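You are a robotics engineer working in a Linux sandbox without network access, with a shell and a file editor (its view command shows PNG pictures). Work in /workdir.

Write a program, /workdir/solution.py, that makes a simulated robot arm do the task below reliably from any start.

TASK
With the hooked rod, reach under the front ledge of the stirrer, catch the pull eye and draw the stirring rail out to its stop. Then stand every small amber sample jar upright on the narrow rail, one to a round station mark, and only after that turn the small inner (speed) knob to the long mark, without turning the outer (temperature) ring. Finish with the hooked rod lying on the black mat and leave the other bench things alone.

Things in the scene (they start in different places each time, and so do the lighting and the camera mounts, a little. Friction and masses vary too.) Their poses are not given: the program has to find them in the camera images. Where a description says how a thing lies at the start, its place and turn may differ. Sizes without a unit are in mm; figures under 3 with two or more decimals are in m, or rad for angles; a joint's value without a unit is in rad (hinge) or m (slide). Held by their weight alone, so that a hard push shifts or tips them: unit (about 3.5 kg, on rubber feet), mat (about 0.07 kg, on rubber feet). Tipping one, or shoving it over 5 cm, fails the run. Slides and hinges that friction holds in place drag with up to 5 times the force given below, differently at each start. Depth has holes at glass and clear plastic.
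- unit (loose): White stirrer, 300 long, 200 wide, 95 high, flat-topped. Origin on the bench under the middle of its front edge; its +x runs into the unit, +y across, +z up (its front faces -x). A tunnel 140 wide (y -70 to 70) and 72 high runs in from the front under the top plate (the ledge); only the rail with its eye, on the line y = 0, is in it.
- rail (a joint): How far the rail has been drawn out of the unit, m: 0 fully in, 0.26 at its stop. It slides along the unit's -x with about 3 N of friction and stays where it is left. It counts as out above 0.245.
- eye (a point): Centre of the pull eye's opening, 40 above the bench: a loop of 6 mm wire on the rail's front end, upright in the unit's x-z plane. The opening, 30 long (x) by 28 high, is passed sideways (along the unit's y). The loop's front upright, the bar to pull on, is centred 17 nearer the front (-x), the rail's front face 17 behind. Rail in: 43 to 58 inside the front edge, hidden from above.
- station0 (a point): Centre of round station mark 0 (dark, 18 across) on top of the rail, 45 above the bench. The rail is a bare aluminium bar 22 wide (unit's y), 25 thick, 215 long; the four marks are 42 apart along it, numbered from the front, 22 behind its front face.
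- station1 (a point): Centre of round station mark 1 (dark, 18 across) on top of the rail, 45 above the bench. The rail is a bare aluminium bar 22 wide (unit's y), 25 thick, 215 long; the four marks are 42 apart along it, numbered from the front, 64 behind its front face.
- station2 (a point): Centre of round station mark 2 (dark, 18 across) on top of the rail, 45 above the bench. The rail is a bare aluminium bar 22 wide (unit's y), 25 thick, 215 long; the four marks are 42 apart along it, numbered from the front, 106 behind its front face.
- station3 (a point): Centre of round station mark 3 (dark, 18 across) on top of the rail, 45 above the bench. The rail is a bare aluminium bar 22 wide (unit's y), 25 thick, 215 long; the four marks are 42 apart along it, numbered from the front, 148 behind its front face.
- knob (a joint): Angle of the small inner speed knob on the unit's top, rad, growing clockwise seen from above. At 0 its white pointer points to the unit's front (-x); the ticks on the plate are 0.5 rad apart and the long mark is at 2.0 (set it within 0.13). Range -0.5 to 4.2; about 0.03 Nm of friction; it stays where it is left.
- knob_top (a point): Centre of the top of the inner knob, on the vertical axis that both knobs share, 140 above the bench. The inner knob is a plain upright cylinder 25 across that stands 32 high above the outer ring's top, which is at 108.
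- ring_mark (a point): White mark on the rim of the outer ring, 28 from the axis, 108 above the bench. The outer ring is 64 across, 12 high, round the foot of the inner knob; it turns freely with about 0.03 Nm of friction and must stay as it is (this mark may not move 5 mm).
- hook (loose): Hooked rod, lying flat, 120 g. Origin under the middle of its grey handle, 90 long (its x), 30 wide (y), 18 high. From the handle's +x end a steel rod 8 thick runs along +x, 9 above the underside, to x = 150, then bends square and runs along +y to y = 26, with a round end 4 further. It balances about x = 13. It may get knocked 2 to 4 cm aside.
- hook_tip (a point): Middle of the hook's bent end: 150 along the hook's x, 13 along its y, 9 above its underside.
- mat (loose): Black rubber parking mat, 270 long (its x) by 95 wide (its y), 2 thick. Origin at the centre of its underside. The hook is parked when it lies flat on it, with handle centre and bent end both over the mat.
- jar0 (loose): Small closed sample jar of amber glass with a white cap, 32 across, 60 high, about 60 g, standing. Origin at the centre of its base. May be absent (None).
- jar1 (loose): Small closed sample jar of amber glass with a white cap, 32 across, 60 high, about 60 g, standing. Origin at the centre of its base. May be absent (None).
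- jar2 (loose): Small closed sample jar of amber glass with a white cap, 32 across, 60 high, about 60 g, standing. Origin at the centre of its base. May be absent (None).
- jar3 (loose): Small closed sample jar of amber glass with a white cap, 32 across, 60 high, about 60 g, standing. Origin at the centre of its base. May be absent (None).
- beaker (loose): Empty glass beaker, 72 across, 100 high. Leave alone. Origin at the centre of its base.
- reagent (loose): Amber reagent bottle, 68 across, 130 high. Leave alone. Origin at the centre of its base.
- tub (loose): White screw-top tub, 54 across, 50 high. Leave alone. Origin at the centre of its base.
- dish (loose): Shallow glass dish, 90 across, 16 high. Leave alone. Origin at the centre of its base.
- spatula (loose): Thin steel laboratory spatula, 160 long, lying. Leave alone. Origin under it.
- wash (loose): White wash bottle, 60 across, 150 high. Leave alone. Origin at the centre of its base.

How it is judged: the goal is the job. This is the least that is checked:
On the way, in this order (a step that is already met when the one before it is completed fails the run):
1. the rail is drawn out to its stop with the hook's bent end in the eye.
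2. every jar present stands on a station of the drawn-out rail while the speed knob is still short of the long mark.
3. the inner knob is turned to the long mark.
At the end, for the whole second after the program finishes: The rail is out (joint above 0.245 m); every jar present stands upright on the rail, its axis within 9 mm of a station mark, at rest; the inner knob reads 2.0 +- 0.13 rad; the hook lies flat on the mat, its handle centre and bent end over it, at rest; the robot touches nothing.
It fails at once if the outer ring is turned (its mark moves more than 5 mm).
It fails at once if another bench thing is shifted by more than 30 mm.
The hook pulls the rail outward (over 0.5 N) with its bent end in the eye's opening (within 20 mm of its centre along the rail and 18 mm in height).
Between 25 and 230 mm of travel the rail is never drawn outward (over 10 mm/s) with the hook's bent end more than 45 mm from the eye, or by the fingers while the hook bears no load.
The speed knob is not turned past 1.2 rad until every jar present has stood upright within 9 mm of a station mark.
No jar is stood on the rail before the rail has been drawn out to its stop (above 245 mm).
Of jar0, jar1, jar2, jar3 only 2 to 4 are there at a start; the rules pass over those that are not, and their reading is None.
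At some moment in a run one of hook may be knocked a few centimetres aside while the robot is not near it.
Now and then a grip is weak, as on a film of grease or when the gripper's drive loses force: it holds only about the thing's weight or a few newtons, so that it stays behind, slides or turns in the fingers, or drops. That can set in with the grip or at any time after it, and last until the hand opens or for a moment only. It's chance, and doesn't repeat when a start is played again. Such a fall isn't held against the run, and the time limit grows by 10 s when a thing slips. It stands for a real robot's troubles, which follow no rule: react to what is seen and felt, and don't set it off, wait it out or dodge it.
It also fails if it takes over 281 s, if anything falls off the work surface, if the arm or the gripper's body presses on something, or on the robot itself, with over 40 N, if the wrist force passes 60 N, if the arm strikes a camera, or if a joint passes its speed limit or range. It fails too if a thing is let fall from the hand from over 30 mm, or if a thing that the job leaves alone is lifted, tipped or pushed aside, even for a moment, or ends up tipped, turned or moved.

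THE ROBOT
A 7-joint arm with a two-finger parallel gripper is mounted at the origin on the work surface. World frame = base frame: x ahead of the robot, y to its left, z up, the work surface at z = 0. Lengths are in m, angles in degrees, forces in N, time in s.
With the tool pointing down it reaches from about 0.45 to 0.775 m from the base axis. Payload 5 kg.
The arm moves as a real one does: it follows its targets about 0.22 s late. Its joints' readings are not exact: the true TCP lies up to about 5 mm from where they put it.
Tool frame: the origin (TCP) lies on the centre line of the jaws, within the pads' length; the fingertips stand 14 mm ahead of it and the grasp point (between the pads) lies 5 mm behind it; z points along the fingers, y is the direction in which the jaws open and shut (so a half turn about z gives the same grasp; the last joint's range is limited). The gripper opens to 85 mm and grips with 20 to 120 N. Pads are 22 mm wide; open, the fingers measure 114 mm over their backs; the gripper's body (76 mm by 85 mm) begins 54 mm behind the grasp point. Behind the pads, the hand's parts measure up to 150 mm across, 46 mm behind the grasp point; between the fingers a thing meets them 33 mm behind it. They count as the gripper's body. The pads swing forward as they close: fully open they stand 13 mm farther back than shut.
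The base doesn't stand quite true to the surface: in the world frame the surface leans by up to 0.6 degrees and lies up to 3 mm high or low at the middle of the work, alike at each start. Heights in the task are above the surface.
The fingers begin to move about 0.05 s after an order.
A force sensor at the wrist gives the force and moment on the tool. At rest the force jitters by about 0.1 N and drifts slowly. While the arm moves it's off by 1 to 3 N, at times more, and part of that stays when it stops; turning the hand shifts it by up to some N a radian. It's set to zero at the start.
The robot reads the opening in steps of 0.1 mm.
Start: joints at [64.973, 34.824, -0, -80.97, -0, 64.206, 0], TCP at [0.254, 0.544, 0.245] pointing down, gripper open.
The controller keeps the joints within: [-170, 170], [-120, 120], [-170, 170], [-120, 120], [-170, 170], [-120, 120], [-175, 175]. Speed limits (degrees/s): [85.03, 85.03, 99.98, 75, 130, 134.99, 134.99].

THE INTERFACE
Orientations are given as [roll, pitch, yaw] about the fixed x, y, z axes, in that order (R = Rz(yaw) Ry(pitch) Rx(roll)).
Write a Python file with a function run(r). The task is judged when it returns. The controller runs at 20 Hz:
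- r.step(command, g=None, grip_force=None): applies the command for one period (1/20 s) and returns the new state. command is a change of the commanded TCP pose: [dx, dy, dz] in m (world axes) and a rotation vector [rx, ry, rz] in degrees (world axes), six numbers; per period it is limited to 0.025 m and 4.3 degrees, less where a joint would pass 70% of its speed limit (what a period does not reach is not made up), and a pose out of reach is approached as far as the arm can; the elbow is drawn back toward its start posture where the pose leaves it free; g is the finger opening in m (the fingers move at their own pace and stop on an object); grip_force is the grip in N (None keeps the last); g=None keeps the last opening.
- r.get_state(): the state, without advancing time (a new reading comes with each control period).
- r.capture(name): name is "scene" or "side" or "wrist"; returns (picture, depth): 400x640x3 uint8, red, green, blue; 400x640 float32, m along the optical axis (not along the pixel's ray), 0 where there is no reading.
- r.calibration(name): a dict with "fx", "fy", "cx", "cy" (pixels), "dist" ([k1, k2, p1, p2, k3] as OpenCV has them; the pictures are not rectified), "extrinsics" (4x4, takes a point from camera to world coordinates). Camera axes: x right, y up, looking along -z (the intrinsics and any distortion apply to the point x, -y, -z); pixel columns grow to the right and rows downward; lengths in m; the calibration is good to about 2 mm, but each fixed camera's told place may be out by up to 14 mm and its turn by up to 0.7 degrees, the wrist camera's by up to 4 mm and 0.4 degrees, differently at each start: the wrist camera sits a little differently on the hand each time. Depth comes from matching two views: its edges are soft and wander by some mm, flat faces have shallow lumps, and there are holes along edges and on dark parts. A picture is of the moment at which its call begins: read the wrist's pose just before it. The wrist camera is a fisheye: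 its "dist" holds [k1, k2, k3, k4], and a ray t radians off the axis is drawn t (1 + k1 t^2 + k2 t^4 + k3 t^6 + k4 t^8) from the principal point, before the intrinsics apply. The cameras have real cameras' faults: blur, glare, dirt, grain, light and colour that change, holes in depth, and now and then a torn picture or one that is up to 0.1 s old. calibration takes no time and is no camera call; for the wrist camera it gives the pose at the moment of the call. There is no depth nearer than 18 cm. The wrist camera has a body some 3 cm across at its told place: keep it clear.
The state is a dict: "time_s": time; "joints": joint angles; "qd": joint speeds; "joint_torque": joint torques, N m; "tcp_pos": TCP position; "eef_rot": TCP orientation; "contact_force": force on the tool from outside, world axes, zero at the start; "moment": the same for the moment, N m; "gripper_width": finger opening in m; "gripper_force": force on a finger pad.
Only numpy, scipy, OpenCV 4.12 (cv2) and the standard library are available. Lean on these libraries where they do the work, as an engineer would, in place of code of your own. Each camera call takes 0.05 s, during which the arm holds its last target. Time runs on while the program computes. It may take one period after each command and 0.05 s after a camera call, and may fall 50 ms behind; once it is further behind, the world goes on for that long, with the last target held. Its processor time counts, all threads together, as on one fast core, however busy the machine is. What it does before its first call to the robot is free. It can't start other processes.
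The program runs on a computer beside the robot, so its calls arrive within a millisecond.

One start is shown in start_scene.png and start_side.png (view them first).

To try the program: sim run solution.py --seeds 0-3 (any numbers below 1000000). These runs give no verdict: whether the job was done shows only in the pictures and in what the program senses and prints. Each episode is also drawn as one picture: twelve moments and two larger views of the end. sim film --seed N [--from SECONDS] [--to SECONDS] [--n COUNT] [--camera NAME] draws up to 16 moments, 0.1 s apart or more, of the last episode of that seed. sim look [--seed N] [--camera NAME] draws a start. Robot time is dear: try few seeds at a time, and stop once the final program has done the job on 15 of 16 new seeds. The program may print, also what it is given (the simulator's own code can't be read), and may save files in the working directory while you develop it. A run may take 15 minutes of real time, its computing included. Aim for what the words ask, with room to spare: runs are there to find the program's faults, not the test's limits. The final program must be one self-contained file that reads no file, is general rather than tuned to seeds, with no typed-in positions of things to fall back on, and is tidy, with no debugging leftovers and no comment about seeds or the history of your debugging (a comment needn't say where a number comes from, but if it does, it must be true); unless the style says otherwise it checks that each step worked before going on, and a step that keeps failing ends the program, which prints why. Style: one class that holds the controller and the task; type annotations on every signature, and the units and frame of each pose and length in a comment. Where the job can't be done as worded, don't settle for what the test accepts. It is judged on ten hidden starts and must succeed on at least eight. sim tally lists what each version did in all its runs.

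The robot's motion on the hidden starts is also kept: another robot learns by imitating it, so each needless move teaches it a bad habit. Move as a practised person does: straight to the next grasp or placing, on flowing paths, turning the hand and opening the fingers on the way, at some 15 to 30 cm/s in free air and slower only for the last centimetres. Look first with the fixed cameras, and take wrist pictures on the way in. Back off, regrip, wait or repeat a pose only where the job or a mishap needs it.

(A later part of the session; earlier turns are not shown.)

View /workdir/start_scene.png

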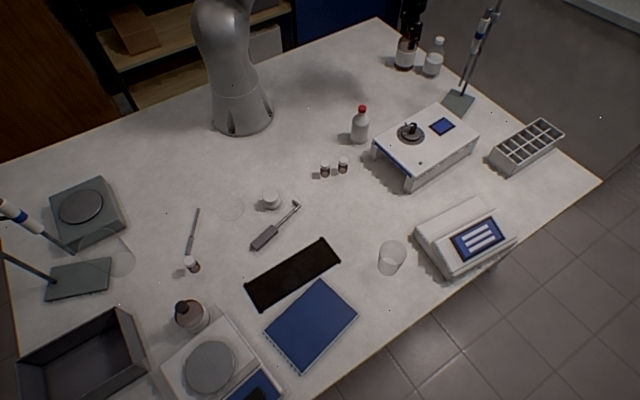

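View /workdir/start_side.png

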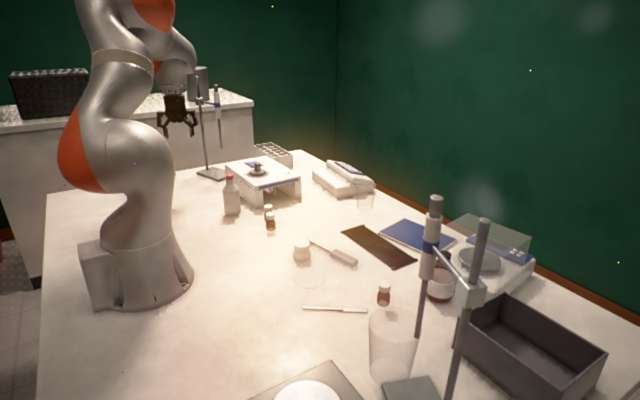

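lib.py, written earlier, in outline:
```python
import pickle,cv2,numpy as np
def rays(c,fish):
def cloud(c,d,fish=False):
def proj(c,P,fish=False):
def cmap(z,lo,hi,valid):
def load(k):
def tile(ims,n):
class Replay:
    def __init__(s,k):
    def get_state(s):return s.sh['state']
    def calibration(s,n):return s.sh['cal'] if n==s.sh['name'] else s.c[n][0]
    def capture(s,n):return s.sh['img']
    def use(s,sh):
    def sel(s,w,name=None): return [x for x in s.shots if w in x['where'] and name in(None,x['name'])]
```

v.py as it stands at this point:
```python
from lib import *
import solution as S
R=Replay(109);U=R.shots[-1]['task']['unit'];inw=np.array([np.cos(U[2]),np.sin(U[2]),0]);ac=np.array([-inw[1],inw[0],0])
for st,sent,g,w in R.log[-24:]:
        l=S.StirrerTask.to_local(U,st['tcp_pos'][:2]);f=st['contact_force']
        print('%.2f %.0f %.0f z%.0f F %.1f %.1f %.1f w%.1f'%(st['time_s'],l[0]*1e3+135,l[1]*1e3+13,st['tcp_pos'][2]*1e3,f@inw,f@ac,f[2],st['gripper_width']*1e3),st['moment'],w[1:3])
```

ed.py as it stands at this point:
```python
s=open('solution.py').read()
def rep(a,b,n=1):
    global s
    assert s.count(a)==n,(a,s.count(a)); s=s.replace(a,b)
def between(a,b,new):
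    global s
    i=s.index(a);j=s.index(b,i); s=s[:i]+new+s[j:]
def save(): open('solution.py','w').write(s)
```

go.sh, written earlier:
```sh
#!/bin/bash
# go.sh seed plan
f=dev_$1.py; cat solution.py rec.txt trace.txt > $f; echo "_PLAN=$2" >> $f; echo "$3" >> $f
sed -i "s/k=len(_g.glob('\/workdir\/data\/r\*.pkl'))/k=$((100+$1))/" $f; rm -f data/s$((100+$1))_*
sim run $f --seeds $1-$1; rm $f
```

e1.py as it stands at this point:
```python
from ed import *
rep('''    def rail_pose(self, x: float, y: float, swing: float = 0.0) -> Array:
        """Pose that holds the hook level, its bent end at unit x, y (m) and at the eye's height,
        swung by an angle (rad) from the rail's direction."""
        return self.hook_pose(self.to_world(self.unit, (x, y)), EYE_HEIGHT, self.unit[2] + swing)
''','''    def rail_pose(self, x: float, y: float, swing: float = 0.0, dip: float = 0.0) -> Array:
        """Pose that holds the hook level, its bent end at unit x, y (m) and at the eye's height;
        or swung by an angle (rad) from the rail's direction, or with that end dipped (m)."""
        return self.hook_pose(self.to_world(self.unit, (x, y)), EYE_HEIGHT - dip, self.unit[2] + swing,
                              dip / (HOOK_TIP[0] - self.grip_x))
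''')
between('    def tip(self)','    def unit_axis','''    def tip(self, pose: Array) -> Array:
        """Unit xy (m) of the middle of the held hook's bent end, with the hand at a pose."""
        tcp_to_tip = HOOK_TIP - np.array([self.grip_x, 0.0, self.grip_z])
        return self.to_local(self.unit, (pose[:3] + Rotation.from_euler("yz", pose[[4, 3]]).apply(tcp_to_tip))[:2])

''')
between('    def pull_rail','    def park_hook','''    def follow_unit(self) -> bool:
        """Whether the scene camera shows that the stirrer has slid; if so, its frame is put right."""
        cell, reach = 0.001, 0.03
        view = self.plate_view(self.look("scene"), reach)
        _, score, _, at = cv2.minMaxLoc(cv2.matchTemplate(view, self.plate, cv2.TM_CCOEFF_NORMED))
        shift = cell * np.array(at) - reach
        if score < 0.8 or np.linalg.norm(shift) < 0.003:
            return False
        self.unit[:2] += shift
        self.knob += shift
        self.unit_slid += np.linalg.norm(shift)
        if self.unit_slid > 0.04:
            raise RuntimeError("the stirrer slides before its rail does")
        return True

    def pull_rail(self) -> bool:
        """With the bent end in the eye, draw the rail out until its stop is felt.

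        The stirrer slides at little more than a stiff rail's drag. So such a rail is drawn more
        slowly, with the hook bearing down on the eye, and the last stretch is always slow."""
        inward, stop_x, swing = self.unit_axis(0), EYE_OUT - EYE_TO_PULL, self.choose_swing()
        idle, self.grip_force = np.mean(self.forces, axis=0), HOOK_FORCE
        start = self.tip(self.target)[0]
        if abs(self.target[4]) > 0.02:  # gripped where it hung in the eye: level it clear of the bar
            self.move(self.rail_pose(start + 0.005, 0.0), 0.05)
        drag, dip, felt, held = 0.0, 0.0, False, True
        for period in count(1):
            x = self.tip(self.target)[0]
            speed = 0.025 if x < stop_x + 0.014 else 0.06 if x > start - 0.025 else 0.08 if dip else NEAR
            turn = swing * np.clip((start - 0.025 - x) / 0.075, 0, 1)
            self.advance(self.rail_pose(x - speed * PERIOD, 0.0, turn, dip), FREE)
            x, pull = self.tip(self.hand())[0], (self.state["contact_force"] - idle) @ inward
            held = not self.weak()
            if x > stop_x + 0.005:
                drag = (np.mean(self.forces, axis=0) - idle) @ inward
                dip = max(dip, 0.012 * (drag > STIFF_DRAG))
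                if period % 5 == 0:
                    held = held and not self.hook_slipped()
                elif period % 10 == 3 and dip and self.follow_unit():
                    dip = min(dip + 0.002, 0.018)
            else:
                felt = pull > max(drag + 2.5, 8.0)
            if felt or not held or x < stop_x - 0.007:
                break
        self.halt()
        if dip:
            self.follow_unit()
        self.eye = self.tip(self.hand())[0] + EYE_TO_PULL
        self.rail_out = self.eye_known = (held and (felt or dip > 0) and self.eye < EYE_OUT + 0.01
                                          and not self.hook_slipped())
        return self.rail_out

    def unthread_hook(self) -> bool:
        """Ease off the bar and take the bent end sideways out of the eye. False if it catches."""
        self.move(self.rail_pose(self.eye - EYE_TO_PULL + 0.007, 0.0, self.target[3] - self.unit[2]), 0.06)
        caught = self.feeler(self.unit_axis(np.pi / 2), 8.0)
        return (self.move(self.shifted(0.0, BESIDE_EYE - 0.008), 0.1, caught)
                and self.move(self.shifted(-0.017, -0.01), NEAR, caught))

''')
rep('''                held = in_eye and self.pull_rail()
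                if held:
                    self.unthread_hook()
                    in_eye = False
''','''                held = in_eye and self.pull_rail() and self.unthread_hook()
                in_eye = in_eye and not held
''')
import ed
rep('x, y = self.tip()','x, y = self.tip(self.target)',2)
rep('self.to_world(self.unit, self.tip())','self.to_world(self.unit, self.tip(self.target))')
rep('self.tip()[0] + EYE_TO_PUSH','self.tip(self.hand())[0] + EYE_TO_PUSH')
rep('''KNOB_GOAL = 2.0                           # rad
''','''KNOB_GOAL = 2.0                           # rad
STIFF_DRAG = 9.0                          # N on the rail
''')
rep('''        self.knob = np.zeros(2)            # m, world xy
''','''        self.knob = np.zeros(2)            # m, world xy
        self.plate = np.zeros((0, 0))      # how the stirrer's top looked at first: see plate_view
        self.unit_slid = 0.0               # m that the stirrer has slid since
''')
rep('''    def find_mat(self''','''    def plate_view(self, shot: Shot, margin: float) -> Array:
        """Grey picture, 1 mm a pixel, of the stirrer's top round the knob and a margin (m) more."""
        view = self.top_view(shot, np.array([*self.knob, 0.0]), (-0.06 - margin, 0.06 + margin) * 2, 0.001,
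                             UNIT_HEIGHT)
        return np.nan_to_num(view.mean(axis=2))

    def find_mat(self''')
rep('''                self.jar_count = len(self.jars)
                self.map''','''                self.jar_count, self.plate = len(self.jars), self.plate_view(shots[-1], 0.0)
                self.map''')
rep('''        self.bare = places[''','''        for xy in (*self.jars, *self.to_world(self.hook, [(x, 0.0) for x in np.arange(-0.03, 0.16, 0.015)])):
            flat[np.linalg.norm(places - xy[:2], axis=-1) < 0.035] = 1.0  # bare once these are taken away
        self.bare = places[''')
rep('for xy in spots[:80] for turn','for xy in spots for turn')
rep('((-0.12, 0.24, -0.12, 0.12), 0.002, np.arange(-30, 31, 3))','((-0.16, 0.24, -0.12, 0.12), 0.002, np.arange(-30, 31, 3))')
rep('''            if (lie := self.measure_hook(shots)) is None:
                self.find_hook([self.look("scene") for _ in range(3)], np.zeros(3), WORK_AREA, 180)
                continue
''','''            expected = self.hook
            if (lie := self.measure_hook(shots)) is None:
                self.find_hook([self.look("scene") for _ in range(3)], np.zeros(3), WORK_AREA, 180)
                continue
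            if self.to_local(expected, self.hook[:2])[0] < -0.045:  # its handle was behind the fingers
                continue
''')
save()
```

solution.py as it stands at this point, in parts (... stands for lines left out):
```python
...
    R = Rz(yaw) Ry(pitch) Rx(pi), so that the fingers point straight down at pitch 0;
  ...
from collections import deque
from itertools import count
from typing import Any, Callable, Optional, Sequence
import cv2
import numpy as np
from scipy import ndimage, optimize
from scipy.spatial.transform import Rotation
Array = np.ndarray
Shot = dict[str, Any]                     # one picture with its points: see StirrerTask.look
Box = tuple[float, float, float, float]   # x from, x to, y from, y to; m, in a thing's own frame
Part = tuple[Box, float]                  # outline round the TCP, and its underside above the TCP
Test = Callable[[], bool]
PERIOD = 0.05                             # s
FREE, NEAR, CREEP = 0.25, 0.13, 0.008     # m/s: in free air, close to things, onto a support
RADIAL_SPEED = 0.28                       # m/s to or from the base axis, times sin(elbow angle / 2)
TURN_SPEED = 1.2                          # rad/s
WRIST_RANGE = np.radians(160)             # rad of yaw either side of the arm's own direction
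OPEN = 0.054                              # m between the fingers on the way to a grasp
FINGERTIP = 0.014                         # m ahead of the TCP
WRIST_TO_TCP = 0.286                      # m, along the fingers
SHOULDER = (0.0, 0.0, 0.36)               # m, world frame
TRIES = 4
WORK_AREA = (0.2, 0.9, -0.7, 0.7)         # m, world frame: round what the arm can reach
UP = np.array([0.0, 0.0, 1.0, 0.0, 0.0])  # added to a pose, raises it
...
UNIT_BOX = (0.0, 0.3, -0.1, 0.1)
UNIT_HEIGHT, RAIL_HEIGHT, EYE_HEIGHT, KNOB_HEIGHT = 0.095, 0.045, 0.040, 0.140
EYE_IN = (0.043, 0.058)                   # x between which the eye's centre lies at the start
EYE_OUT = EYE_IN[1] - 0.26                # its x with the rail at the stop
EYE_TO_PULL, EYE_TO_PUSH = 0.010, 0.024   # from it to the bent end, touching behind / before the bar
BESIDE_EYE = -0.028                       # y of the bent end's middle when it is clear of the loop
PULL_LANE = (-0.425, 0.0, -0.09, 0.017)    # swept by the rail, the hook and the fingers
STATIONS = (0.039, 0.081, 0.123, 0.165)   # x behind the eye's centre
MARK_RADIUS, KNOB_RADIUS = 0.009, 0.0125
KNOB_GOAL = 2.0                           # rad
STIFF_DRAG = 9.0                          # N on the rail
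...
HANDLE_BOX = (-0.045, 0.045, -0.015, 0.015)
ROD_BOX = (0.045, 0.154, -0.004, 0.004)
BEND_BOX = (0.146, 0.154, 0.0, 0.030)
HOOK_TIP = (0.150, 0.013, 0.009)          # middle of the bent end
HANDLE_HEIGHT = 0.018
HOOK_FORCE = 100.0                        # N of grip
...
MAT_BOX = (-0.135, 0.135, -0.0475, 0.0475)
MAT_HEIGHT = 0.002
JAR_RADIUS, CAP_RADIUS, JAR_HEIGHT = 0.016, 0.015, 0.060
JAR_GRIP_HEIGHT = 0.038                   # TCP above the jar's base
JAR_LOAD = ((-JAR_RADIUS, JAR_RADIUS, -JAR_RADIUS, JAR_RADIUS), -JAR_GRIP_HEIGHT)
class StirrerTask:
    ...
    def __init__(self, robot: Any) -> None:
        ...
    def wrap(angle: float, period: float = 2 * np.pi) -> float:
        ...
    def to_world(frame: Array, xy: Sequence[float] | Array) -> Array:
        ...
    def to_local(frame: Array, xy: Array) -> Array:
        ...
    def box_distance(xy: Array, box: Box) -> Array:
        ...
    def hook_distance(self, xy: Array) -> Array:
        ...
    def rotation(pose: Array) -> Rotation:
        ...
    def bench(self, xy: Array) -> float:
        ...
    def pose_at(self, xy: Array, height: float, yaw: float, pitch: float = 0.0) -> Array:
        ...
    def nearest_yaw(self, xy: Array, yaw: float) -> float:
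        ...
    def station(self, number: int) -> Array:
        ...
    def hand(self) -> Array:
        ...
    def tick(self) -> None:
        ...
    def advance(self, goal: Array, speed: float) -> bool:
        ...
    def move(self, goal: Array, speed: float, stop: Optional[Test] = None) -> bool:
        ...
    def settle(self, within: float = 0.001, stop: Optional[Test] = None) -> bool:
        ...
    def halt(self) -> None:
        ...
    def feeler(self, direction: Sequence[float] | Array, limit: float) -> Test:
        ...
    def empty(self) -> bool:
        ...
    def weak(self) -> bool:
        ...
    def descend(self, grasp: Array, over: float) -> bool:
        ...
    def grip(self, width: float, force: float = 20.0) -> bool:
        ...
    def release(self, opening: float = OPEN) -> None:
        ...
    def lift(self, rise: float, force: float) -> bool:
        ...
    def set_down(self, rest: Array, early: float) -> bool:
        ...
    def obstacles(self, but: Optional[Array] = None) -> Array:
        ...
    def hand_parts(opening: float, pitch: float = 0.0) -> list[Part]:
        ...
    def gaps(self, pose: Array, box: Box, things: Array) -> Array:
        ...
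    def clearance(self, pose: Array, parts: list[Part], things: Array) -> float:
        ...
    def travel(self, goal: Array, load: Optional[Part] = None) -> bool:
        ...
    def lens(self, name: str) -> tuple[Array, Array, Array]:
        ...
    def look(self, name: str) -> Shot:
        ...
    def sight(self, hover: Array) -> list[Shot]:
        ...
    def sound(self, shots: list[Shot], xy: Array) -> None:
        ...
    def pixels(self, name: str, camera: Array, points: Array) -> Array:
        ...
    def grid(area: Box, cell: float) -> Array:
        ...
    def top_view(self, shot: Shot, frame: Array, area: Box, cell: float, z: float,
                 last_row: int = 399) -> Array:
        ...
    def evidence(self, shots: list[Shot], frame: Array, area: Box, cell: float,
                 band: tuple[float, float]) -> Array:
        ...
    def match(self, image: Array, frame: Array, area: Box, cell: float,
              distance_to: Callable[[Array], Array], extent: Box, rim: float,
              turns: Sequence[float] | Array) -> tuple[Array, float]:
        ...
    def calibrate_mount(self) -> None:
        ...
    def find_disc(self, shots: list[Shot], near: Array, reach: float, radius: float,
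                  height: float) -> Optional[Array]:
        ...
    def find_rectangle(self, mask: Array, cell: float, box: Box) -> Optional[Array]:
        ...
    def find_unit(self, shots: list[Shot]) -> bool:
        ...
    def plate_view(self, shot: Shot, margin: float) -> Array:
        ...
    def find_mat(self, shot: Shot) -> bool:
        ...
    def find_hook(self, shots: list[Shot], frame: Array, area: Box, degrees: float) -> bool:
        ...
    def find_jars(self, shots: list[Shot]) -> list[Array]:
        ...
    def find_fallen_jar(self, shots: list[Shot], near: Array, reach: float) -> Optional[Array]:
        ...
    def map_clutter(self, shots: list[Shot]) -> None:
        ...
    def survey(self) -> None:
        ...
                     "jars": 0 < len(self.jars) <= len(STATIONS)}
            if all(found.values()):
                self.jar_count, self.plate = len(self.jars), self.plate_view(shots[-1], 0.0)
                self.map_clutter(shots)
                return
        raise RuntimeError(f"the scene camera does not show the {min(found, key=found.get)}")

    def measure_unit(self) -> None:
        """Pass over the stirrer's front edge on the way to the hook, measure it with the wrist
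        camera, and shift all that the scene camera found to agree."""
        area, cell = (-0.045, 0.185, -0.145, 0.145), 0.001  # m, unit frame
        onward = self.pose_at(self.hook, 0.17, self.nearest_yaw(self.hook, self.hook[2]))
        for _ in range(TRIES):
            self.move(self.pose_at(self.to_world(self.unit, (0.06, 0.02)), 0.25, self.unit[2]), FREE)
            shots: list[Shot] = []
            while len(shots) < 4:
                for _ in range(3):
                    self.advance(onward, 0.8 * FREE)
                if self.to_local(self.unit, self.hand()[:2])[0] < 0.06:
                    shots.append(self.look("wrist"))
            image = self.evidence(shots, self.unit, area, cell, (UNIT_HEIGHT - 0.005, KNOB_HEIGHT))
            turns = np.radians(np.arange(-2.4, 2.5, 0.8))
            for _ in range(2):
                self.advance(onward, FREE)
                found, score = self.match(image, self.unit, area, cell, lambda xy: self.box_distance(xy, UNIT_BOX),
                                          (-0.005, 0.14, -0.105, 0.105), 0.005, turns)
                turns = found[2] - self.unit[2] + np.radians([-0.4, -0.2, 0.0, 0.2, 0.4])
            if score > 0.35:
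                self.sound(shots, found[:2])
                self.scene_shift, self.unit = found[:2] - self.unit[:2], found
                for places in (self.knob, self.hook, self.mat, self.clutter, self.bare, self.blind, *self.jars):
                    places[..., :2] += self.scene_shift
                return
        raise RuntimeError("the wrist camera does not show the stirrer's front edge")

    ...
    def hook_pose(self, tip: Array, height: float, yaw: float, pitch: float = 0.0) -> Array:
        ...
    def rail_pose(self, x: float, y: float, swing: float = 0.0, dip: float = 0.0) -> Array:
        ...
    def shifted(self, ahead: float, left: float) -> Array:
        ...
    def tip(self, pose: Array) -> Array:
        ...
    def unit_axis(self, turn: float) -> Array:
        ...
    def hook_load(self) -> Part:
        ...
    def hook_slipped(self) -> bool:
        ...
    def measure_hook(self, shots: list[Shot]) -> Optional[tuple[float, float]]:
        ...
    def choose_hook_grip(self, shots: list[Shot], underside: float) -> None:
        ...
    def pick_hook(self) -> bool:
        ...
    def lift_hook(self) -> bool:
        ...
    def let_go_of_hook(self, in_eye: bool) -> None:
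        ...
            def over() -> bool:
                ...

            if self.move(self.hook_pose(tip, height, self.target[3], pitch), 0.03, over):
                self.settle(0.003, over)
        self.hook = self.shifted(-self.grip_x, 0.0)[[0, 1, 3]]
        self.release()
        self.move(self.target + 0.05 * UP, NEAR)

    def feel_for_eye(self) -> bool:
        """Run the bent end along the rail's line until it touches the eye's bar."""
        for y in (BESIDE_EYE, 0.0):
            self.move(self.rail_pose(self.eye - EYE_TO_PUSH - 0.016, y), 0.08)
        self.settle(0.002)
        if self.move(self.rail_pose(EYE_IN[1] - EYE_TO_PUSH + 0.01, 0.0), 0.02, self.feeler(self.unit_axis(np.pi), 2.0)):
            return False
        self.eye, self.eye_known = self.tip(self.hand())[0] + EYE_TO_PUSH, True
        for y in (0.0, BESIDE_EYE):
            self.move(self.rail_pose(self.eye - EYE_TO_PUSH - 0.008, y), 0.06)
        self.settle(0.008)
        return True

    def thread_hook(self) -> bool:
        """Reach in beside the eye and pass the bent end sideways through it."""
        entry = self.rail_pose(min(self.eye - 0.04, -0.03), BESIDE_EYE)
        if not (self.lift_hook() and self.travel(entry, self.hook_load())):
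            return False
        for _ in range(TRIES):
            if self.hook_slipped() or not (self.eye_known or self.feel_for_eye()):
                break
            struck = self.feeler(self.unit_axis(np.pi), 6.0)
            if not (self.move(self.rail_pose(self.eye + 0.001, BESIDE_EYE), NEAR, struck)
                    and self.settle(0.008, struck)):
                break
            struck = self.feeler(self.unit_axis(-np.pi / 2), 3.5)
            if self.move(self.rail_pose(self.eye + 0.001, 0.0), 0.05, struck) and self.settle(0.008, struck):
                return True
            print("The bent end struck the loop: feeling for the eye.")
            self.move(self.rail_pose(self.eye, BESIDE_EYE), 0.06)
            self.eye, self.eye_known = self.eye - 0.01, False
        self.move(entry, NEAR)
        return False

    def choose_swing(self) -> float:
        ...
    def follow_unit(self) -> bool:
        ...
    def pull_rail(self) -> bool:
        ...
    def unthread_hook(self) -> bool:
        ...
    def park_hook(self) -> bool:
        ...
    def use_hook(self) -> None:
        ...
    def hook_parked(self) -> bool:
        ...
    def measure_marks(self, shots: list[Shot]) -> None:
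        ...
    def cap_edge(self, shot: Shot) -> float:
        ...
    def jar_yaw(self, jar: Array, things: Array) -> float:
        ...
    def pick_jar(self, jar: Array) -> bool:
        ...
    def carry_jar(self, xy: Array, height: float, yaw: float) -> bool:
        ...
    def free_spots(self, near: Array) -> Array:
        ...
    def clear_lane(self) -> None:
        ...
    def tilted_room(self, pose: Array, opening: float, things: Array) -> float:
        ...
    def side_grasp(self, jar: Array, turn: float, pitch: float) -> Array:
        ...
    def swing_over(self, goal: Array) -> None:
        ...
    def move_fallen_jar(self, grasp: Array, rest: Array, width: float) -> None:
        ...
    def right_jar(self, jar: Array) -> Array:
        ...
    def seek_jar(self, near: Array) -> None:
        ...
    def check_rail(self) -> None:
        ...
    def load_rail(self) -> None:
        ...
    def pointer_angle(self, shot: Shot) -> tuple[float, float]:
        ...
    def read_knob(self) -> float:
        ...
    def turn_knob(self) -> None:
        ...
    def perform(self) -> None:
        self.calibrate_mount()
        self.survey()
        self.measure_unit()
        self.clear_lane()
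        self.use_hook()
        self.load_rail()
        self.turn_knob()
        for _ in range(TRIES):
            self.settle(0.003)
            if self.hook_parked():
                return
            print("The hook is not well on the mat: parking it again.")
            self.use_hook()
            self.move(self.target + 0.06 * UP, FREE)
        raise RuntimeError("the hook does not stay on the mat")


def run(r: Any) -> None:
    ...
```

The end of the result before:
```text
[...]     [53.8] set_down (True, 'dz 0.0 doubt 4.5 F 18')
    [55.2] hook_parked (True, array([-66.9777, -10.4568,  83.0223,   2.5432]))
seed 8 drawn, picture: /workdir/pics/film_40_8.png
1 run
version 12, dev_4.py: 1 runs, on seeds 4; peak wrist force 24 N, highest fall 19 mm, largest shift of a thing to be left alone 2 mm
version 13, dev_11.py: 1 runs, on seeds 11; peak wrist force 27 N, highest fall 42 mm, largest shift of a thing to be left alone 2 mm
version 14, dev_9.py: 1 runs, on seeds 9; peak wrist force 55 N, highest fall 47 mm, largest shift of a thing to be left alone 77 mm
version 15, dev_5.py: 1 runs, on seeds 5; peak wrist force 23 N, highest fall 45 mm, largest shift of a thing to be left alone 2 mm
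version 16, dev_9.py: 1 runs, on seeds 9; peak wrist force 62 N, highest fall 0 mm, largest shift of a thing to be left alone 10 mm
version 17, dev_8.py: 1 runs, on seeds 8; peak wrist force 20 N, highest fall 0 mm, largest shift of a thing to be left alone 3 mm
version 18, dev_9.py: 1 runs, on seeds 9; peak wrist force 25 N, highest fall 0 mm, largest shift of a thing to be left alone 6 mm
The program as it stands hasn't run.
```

```bash
cd /workdir && cat > v.py <<'EOF'
from lib import *
ims=[]
for k in (108,109):
    R=Replay(k)
    for sh in R.sel('follow_unit'):
        s=R.use(sh); t=R.t
        v=t.plate_view(s,0.03); m=cv2.matchTemplate(v,t.plate,cv2.TM_CCOEFF_NORMED)
        print(k,cv2.minMaxLoc(m)[1::2], t.tip(t.hand())*1e3)
    ims.append(np.hstack([show(sh['img'][0]),cv2.resize(np.dstack([v]*3).astype(np.uint8),(400,400))]))
    F=[(l[0]['time_s'],l[0]['contact_force']) for l in R.log if 'pull_rail' in l[3]]
    print(np.array([[a,f@t.unit_axis(0),f[2]] for a,f in F])[-95::3].T.round(1))
cv2.imwrite('pics/a.png',np.vstack(ims))
EOF
python3 v.py
```

View /workdir/pics/a.png

```text
108 (0.5436152219772339, (29, 31)) [-13.9355   0.0445]
108 (0.6102157831192017, (29, 31)) [-53.1662  -0.1295]
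108 (0.8950281143188477, (30, 31)) [-93.1723  -0.1854]
108 (0.9615029692649841, (29, 30)) [-133.1679   -0.2179]
108 (0.9623064398765564, (29, 30)) [-173.163    -0.2586]
108 (0.964867889881134, (29, 30)) [-203.4681   -0.2577]
108 (0.9646432995796204, (29, 29)) [-216.7008   -0.067 ]
[[10.3 10.4 10.6 10.8 11.  11.2 11.3 11.5 11.7 11.9 12.1 12.3 12.5 12.7 12.9 13.1 13.3 13.5 13.7 13.9 14.1 14.3 14.5 14.6 14.8 15.1 15.2 15.4]
 [ 0.3  0.6  0.3  0.  13.6 11.9 12.  12.4 13.  13.  12.4 12.3 12.3 12.9 12.4 12.2 13.1 12.6 12.8 13.  12.2 12.  12.7 12.3 12.2 11.9 12.7 12.5]
 [-1.1 -1.4 -0.9 -1.6 -1.8 -1.6  1.1  1.5  1.3  1.7  2.4  2.4  2.4  2.3  2.2  2.3  2.2  2.6  2.5  2.7  2.5  2.5  2.5  2.2  2.1  2.3  2.3  1.9]]
109 (0.5200765132904053, (31, 33)) [29.4968  0.1301]
109 (0.5652335286140442, (31, 31)) [-11.0245   0.0409]
109 (0.6401666402816772, (30, 28)) [-48.3788  -0.0031]
109 (0.6394809484481812, (30, 30)) [-31.2443   0.1588]
109 (0.7043831944465637, (30, 30)) [-65.709    0.0757]
109 (0.838533878326416, (30, 30)) [-105.2294    0.0735]
109 (0.9796255230903625, (30, 30)) [-145.2357    0.0819]
109 (0.980690062046051, (30, 30)) [-185.1905    0.1793]
109 (0.9768069386482239, (32, 26)) [-220.6099    0.0249]
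[[11.3 11.5 11.7 12.  16.9 17.  17.2 17.3 17.5 17.7 17.8 18.  18.3 18.4 18.6 18.8 19.  19.2 19.4 19.6 19.8 20.  20.2 20.4 20.6 20.8 21.  21.2 21.3 21.5 21.6 21.8]
 [12.8 12.3  4.6  1.8 -1.2 -0.7  0.2 -0.5  0.9  0.3  0.5 13.1 11.8 11.6 12.9 12.6 13.  11.6 12.1 13.  13.3 13.5 12.  13.7 12.8 12.  11.9 12.2 12.3 12.7 12.8 13.4]
 [ 0.9  1.4 -2.4 -1.2  3.9 -2.  -1.6 -2.  -0.7 -1.2 -1.6 -1.7 -0.7  1.2  0.8  0.8  0.7  0.4  0.7  0.7  0.9  0.6  0.4  0.2  0.8  0.5  0.8  0.3  0.6  0.8  0.7  0.8]]
```

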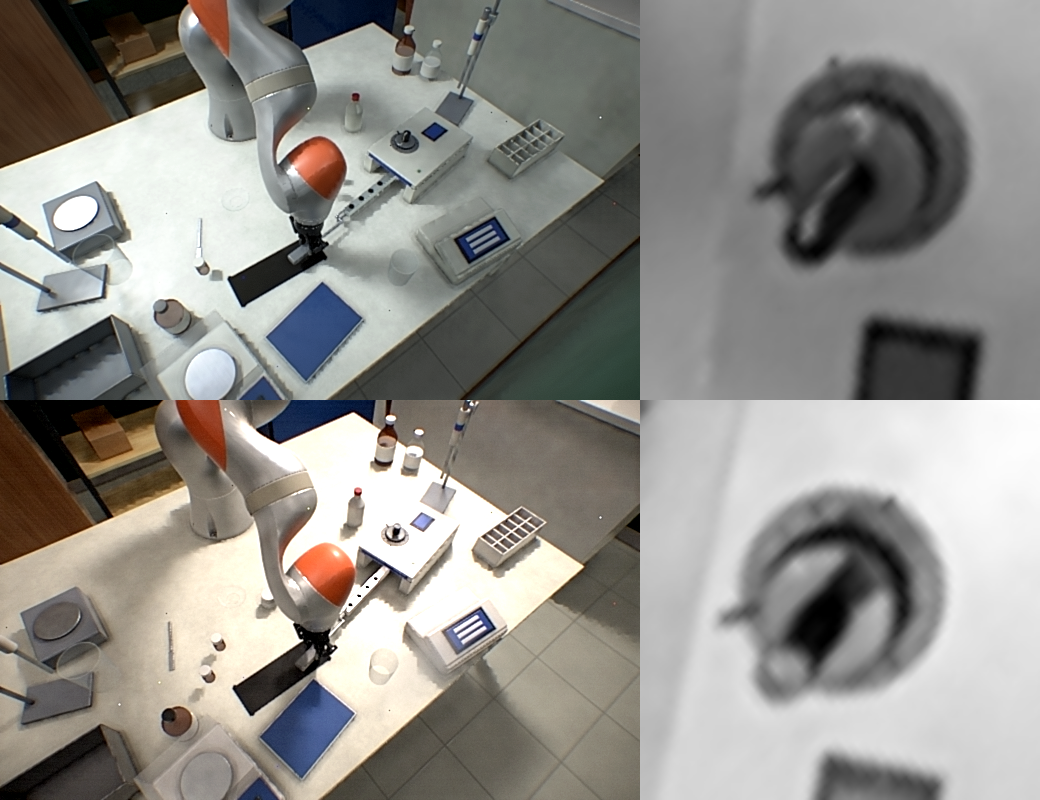

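```bash
cd /workdir && cat > e1.py <<'EOF'
from ed import *
rep('''        """Grey picture, 1 mm a pixel, of the stirrer's top round the knob and a margin (m) more."""''',
'''        """The stirrer's top round the knob and a margin (m) more, 1 mm a pixel, less its shading."""''')
rep('''        return np.nan_to_num(view.mean(axis=2))

    def find_mat''','''        light = np.log(np.nan_to_num(view.mean(axis=2)) + 10)
        return light - cv2.GaussianBlur(light, (0, 0), 6)

    def find_mat''')
rep("if score < 0.8 or np","if score < 0.6 or np")
rep("0.012 * (drag > STIFF_DRAG)","0.014 * (drag > STIFF_DRAG)")
save()
EOF
python3 e1.py; cat > v.py <<'EOF'
from lib import *
for k in (108,109):
    R=Replay(k)
    sv=R.sel('survey')[-1]; s=R.use(sv); first=R.sel('measure_unit')[0]
    R.t.knob=first['task']['knob']; P=R.t.plate_view(s,0)
    for sh in R.sel('follow_unit'):
        s=R.use(sh); t=R.t
        v=t.plate_view(s,0.03); m=cv2.matchTemplate(v,P,cv2.TM_CCOEFF_NORMED)
        print(k,cv2.minMaxLoc(m)[1::2], t.tip(t.hand())*1e3)
EOF
python3 v.py
```

```text
108 (0.851063072681427, (30, 30)) [-13.9355   0.0445]
108 (0.8876749277114868, (30, 30)) [-53.1662  -0.1295]
108 (0.9424546957015991, (30, 30)) [-93.1723  -0.1854]
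108 (0.9532261490821838, (30, 30)) [-133.1679   -0.2179]
108 (0.9520479440689087, (30, 30)) [-173.163    -0.2586]
108 (0.9471952319145203, (30, 30)) [-203.4681   -0.2577]
108 (0.9211981892585754, (30, 29)) [-216.7008   -0.067 ]
109 (0.2604855000972748, (40, 58)) [29.4968  0.1301]
109 (0.22559712827205658, (32, 55)) [-11.0245   0.0409]
109 (0.4548831880092621, (30, 30)) [-48.3788  -0.0031]
109 (0.5170357823371887, (31, 31)) [-31.2443   0.1588]
109 (0.5769291520118713, (30, 30)) [-65.709    0.0757]
109 (0.9072649478912354, (30, 30)) [-105.2294    0.0735]
109 (0.9705720543861389, (30, 30)) [-145.2357    0.0819]
109 (0.9740411639213562, (30, 30)) [-185.1905    0.1793]
109 (0.9342433214187622, (32, 25)) [-220.6099    0.0249]
```

```bash
cd /workdir && sed -i 's/if score < 0.6 or np/if score < 0.7 or np/' solution.py && X='
StirrerTask.choose_swing=lambda t:np.radians(14)
_cj=StirrerTask.carry_jar; _n=[0]
def _cj2(t,xy,h,yaw):
    _n[0]+=1
    if _n[0]==2: xy=xy+t.unit_axis(0)[:2]*-0.008
    return _cj(t,xy,h,yaw)
StirrerTask.carry_jar=_cj2
_wrap("feel_for_eye",lambda t,a,x,p:(x,t.eye))
def _main(t):
    t.eye-=0.01; t.eye_known=False; t.perform()
'
(./go.sh 2 "[('turn_knob+move',75,'drop')]" "$X" > o4 2>&1 &  ./go.sh 11 "[('thread_hook+travel',12,'drop'),('load_rail+carry_jar+travel',45,'drop')]" > o5 2>&1 & wait); cat o4 o5; sim tally | tail -4
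```

```text
seed 2: ran (73.12 s, 0.32 s of it while the program computed)
  peaks (forces smoothed over 0.04 s; joint_speed as a share of its limit): {'wrist_N': 20.98, 'joint_speed': 0.54}
  printed:
    saving 102
    [0.4] survey (4, array([ 3.8882, -1.1754, -1.0036]))
    [4.9] measure_hook (array([ 0.009, -0.   ]), array([ 0.5289, -0.2179,  1.3701]))
    [11.7] feel_for_eye (True, np.float64(0.0498544625811084))
    [16.6] pull_rail (True, 'eye -204.8', 'drag 7.6', 'peak 14.8')
    [19.1] set_down (True, 'dz 2.0 doubt 4.5 F 17')
    [21.9] find_disc ('0.060', array([-0.,  2.]))
    [22.0] measure_marks (True, array([0.25, 0.5 ]))
    [25.0] measure_marks (True, array([0., 0.]))
    [26.2] set_down (True, 'dz 0.3 doubt 2.5 F 14')
    [28.1] find_disc ('0.060', array([0., 0.]))
    [32.3] set_down (True, 'dz 0.7 doubt 2.5 F 13')
    [34.9] find_disc ('0.060', array([1., 3.]))
    [39.7] set_down (True, 'dz 1.1 doubt 2.5 F 15')
    [42.8] find_disc ('0.060', array([-1.,  1.]))
    [48.0] set_down (True, 'dz 1.1 doubt 2.5 F 13')
    [49.9] find_disc ('0.105', array([-1., -0.]))
    [50.0] find_disc ('0.105', array([-1., -0.]))
    [50.0] find_disc ('0.105', array([-7., -0.]))
    [50.0] The jar at station 2 is not well on its mark.
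    [50.1] find_disc ('0.105', array([0., 0.]))
    [51.1] find_disc ('0.105', array([0., 0.]))
    [55.2] set_down (True, 'dz 0.0 doubt 2.5 F 16')
    [57.1] find_disc ('0.105', array([-1., -0.]))
    [57.1] find_disc ('0.105', array([0., 0.]))
    [57.2] find_disc ('0.105', array([0., 0.]))
    [57.2] find_disc ('0.105', array([0., 0.]))
    [58.6] find_disc ('0.140', array([-4., -1.]))
    [59.8] read_knob 0.375
    [62.4] read_knob 1.973
    [63.3] hook_parked (False, array([-83.0102, -49.7253,  66.9684, -62.9701]))
    [63.3] The hook is not well on the mat: parking it again.
    [66.4] measure_hook (array([ 0.011, -0.   ]), array([ 0.6891, -0.2845,  1.4159]))
    [70.4] set_down (True, 'dz 0.7 doubt 4.5 F 14')
    [71.8] hook_parked (True, array([-58.9766, -10.4559,  91.0234,   2.5441]))
seed 2 drawn, picture: /workdir/pics/film_41_2.png
1 run
seed 11: ran (59.98 s, 0.38 s of it while the program computed)
  peaks (forces smoothed over 0.04 s; joint_speed as a share of its limit): {'wrist_N': 25.81, 'joint_speed': 0.55}
  printed:
    saving 111
    [0.3] survey (3, array([ 4.0754, -1.7048, -1.9249]))
    [4.8] measure_hook (array([ 0.009, -0.   ]), array([ 0.5222, -0.227 ,  1.5097]))
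    [7.3] INJECT drop thread_hook+travel [ 0.5324 -0.1659  0.0563]
    [7.8] The hook slipped or missed the eye: gripping it anew.
    [9.6] measure_hook (array([ 0.0099, -0.    ]), array([ 0.5425, -0.1251,  1.3836]))
    [10.5] measure_hook (array([ 0.0099, -0.    ]), array([ 0.5423, -0.1261,  1.3836]))
    [18.8] pull_rail (True, 'eye -206.8', 'drag 6.9', 'peak 14.3')
    [21.0] set_down (True, 'dz 4.6 doubt 4.5 F 11')
    [23.8] find_disc ('0.060', array([2., 4.]))
    [23.8] measure_marks (True, array([2.5 , 0.25]))
    [26.8] measure_marks (True, array([ 0.  , -0.25]))
    [28.1] set_down (True, 'dz -0.0 doubt 2.5 F 15')
    [30.0] find_disc ('0.060', array([1., 4.]))
    [34.2] set_down (True, 'dz 0.4 doubt 2.5 F 17')
    [36.7] find_disc ('0.060', array([1., 7.]))
    [39.6] INJECT drop load_rail+carry_jar+travel [ 0.4719 -0.0749  0.1173]
    [40.1] A jar was missed or lost: looking for it.
    [41.8] find_fallen_jar ('wrist', array([0.48  , 0.0335, 1.7174]))
    [51.6] set_down (True, 'dz 1.5 doubt 6.0 F 16')
    [51.8] move_fallen_jar (array([0.48  , 0.0335, 0.0233, 0.1466, 0.    ]), array([0.6186, 0.0358, 0.0236, 2.763 , 0.    ]), 0.06)
    [53.7] find_fallen_jar ('wrist', None)
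    [53.8] find_fallen_jar ('scene', array([ 0.6267,  0.0367, -2.1109]))
    [55.9] find_disc ('0.105', array([0., 0.]))
    [55.9] find_disc ('0.105', array([-1., -0.]))
    [56.1] A jar was missed or lost: looking for it.
    [57.1] find_fallen_jar ('wrist', None)
    [57.2] find_fallen_jar ('scene', array([ 0.6253,  0.0365, -2.0469]))
    [58.5] find_fallen_jar ('wrist', None)
    [58.7] find_fallen_jar ('scene', array([ 0.6285,  0.0364, -1.9087]))
    Traceback (most recent call last):
      File "/workdir/dev_11.py", line 1335, in run
        try: _main(t)
             ~~~~~^^^
      File "/workdir/dev_11.py", line 1337, in _main
        def _main(t): t.perform()
                      ~~~~~~~~~^^
      File "/workdir/dev_11.py", line 1275, in perform
        self.load_rail()
        ~~~~~~~~~~~~~~^^
      File "/workdir/dev_11.py", line 1195, in load_rail
        raise RuntimeError("a jar is missing")
    RuntimeError: a jar is missing
seed 11 drawn, picture: /workdir/pics/film_42_11.png
1 run
version 18, dev_9.py: 1 runs, on seeds 9; peak wrist force 25 N, highest fall 0 mm, largest shift of a thing to be left alone 6 mm
version 19, dev_11.py: 1 runs, on seeds 11; peak wrist force 26 N, highest fall 47 mm, largest shift of a thing to be left alone 3 mm
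version 20, dev_2.py: 1 runs, on seeds 2; peak wrist force 21 N, highest fall 0 mm, largest shift of a thing to be left alone 2 mm
The program as it stands hasn't run.
```

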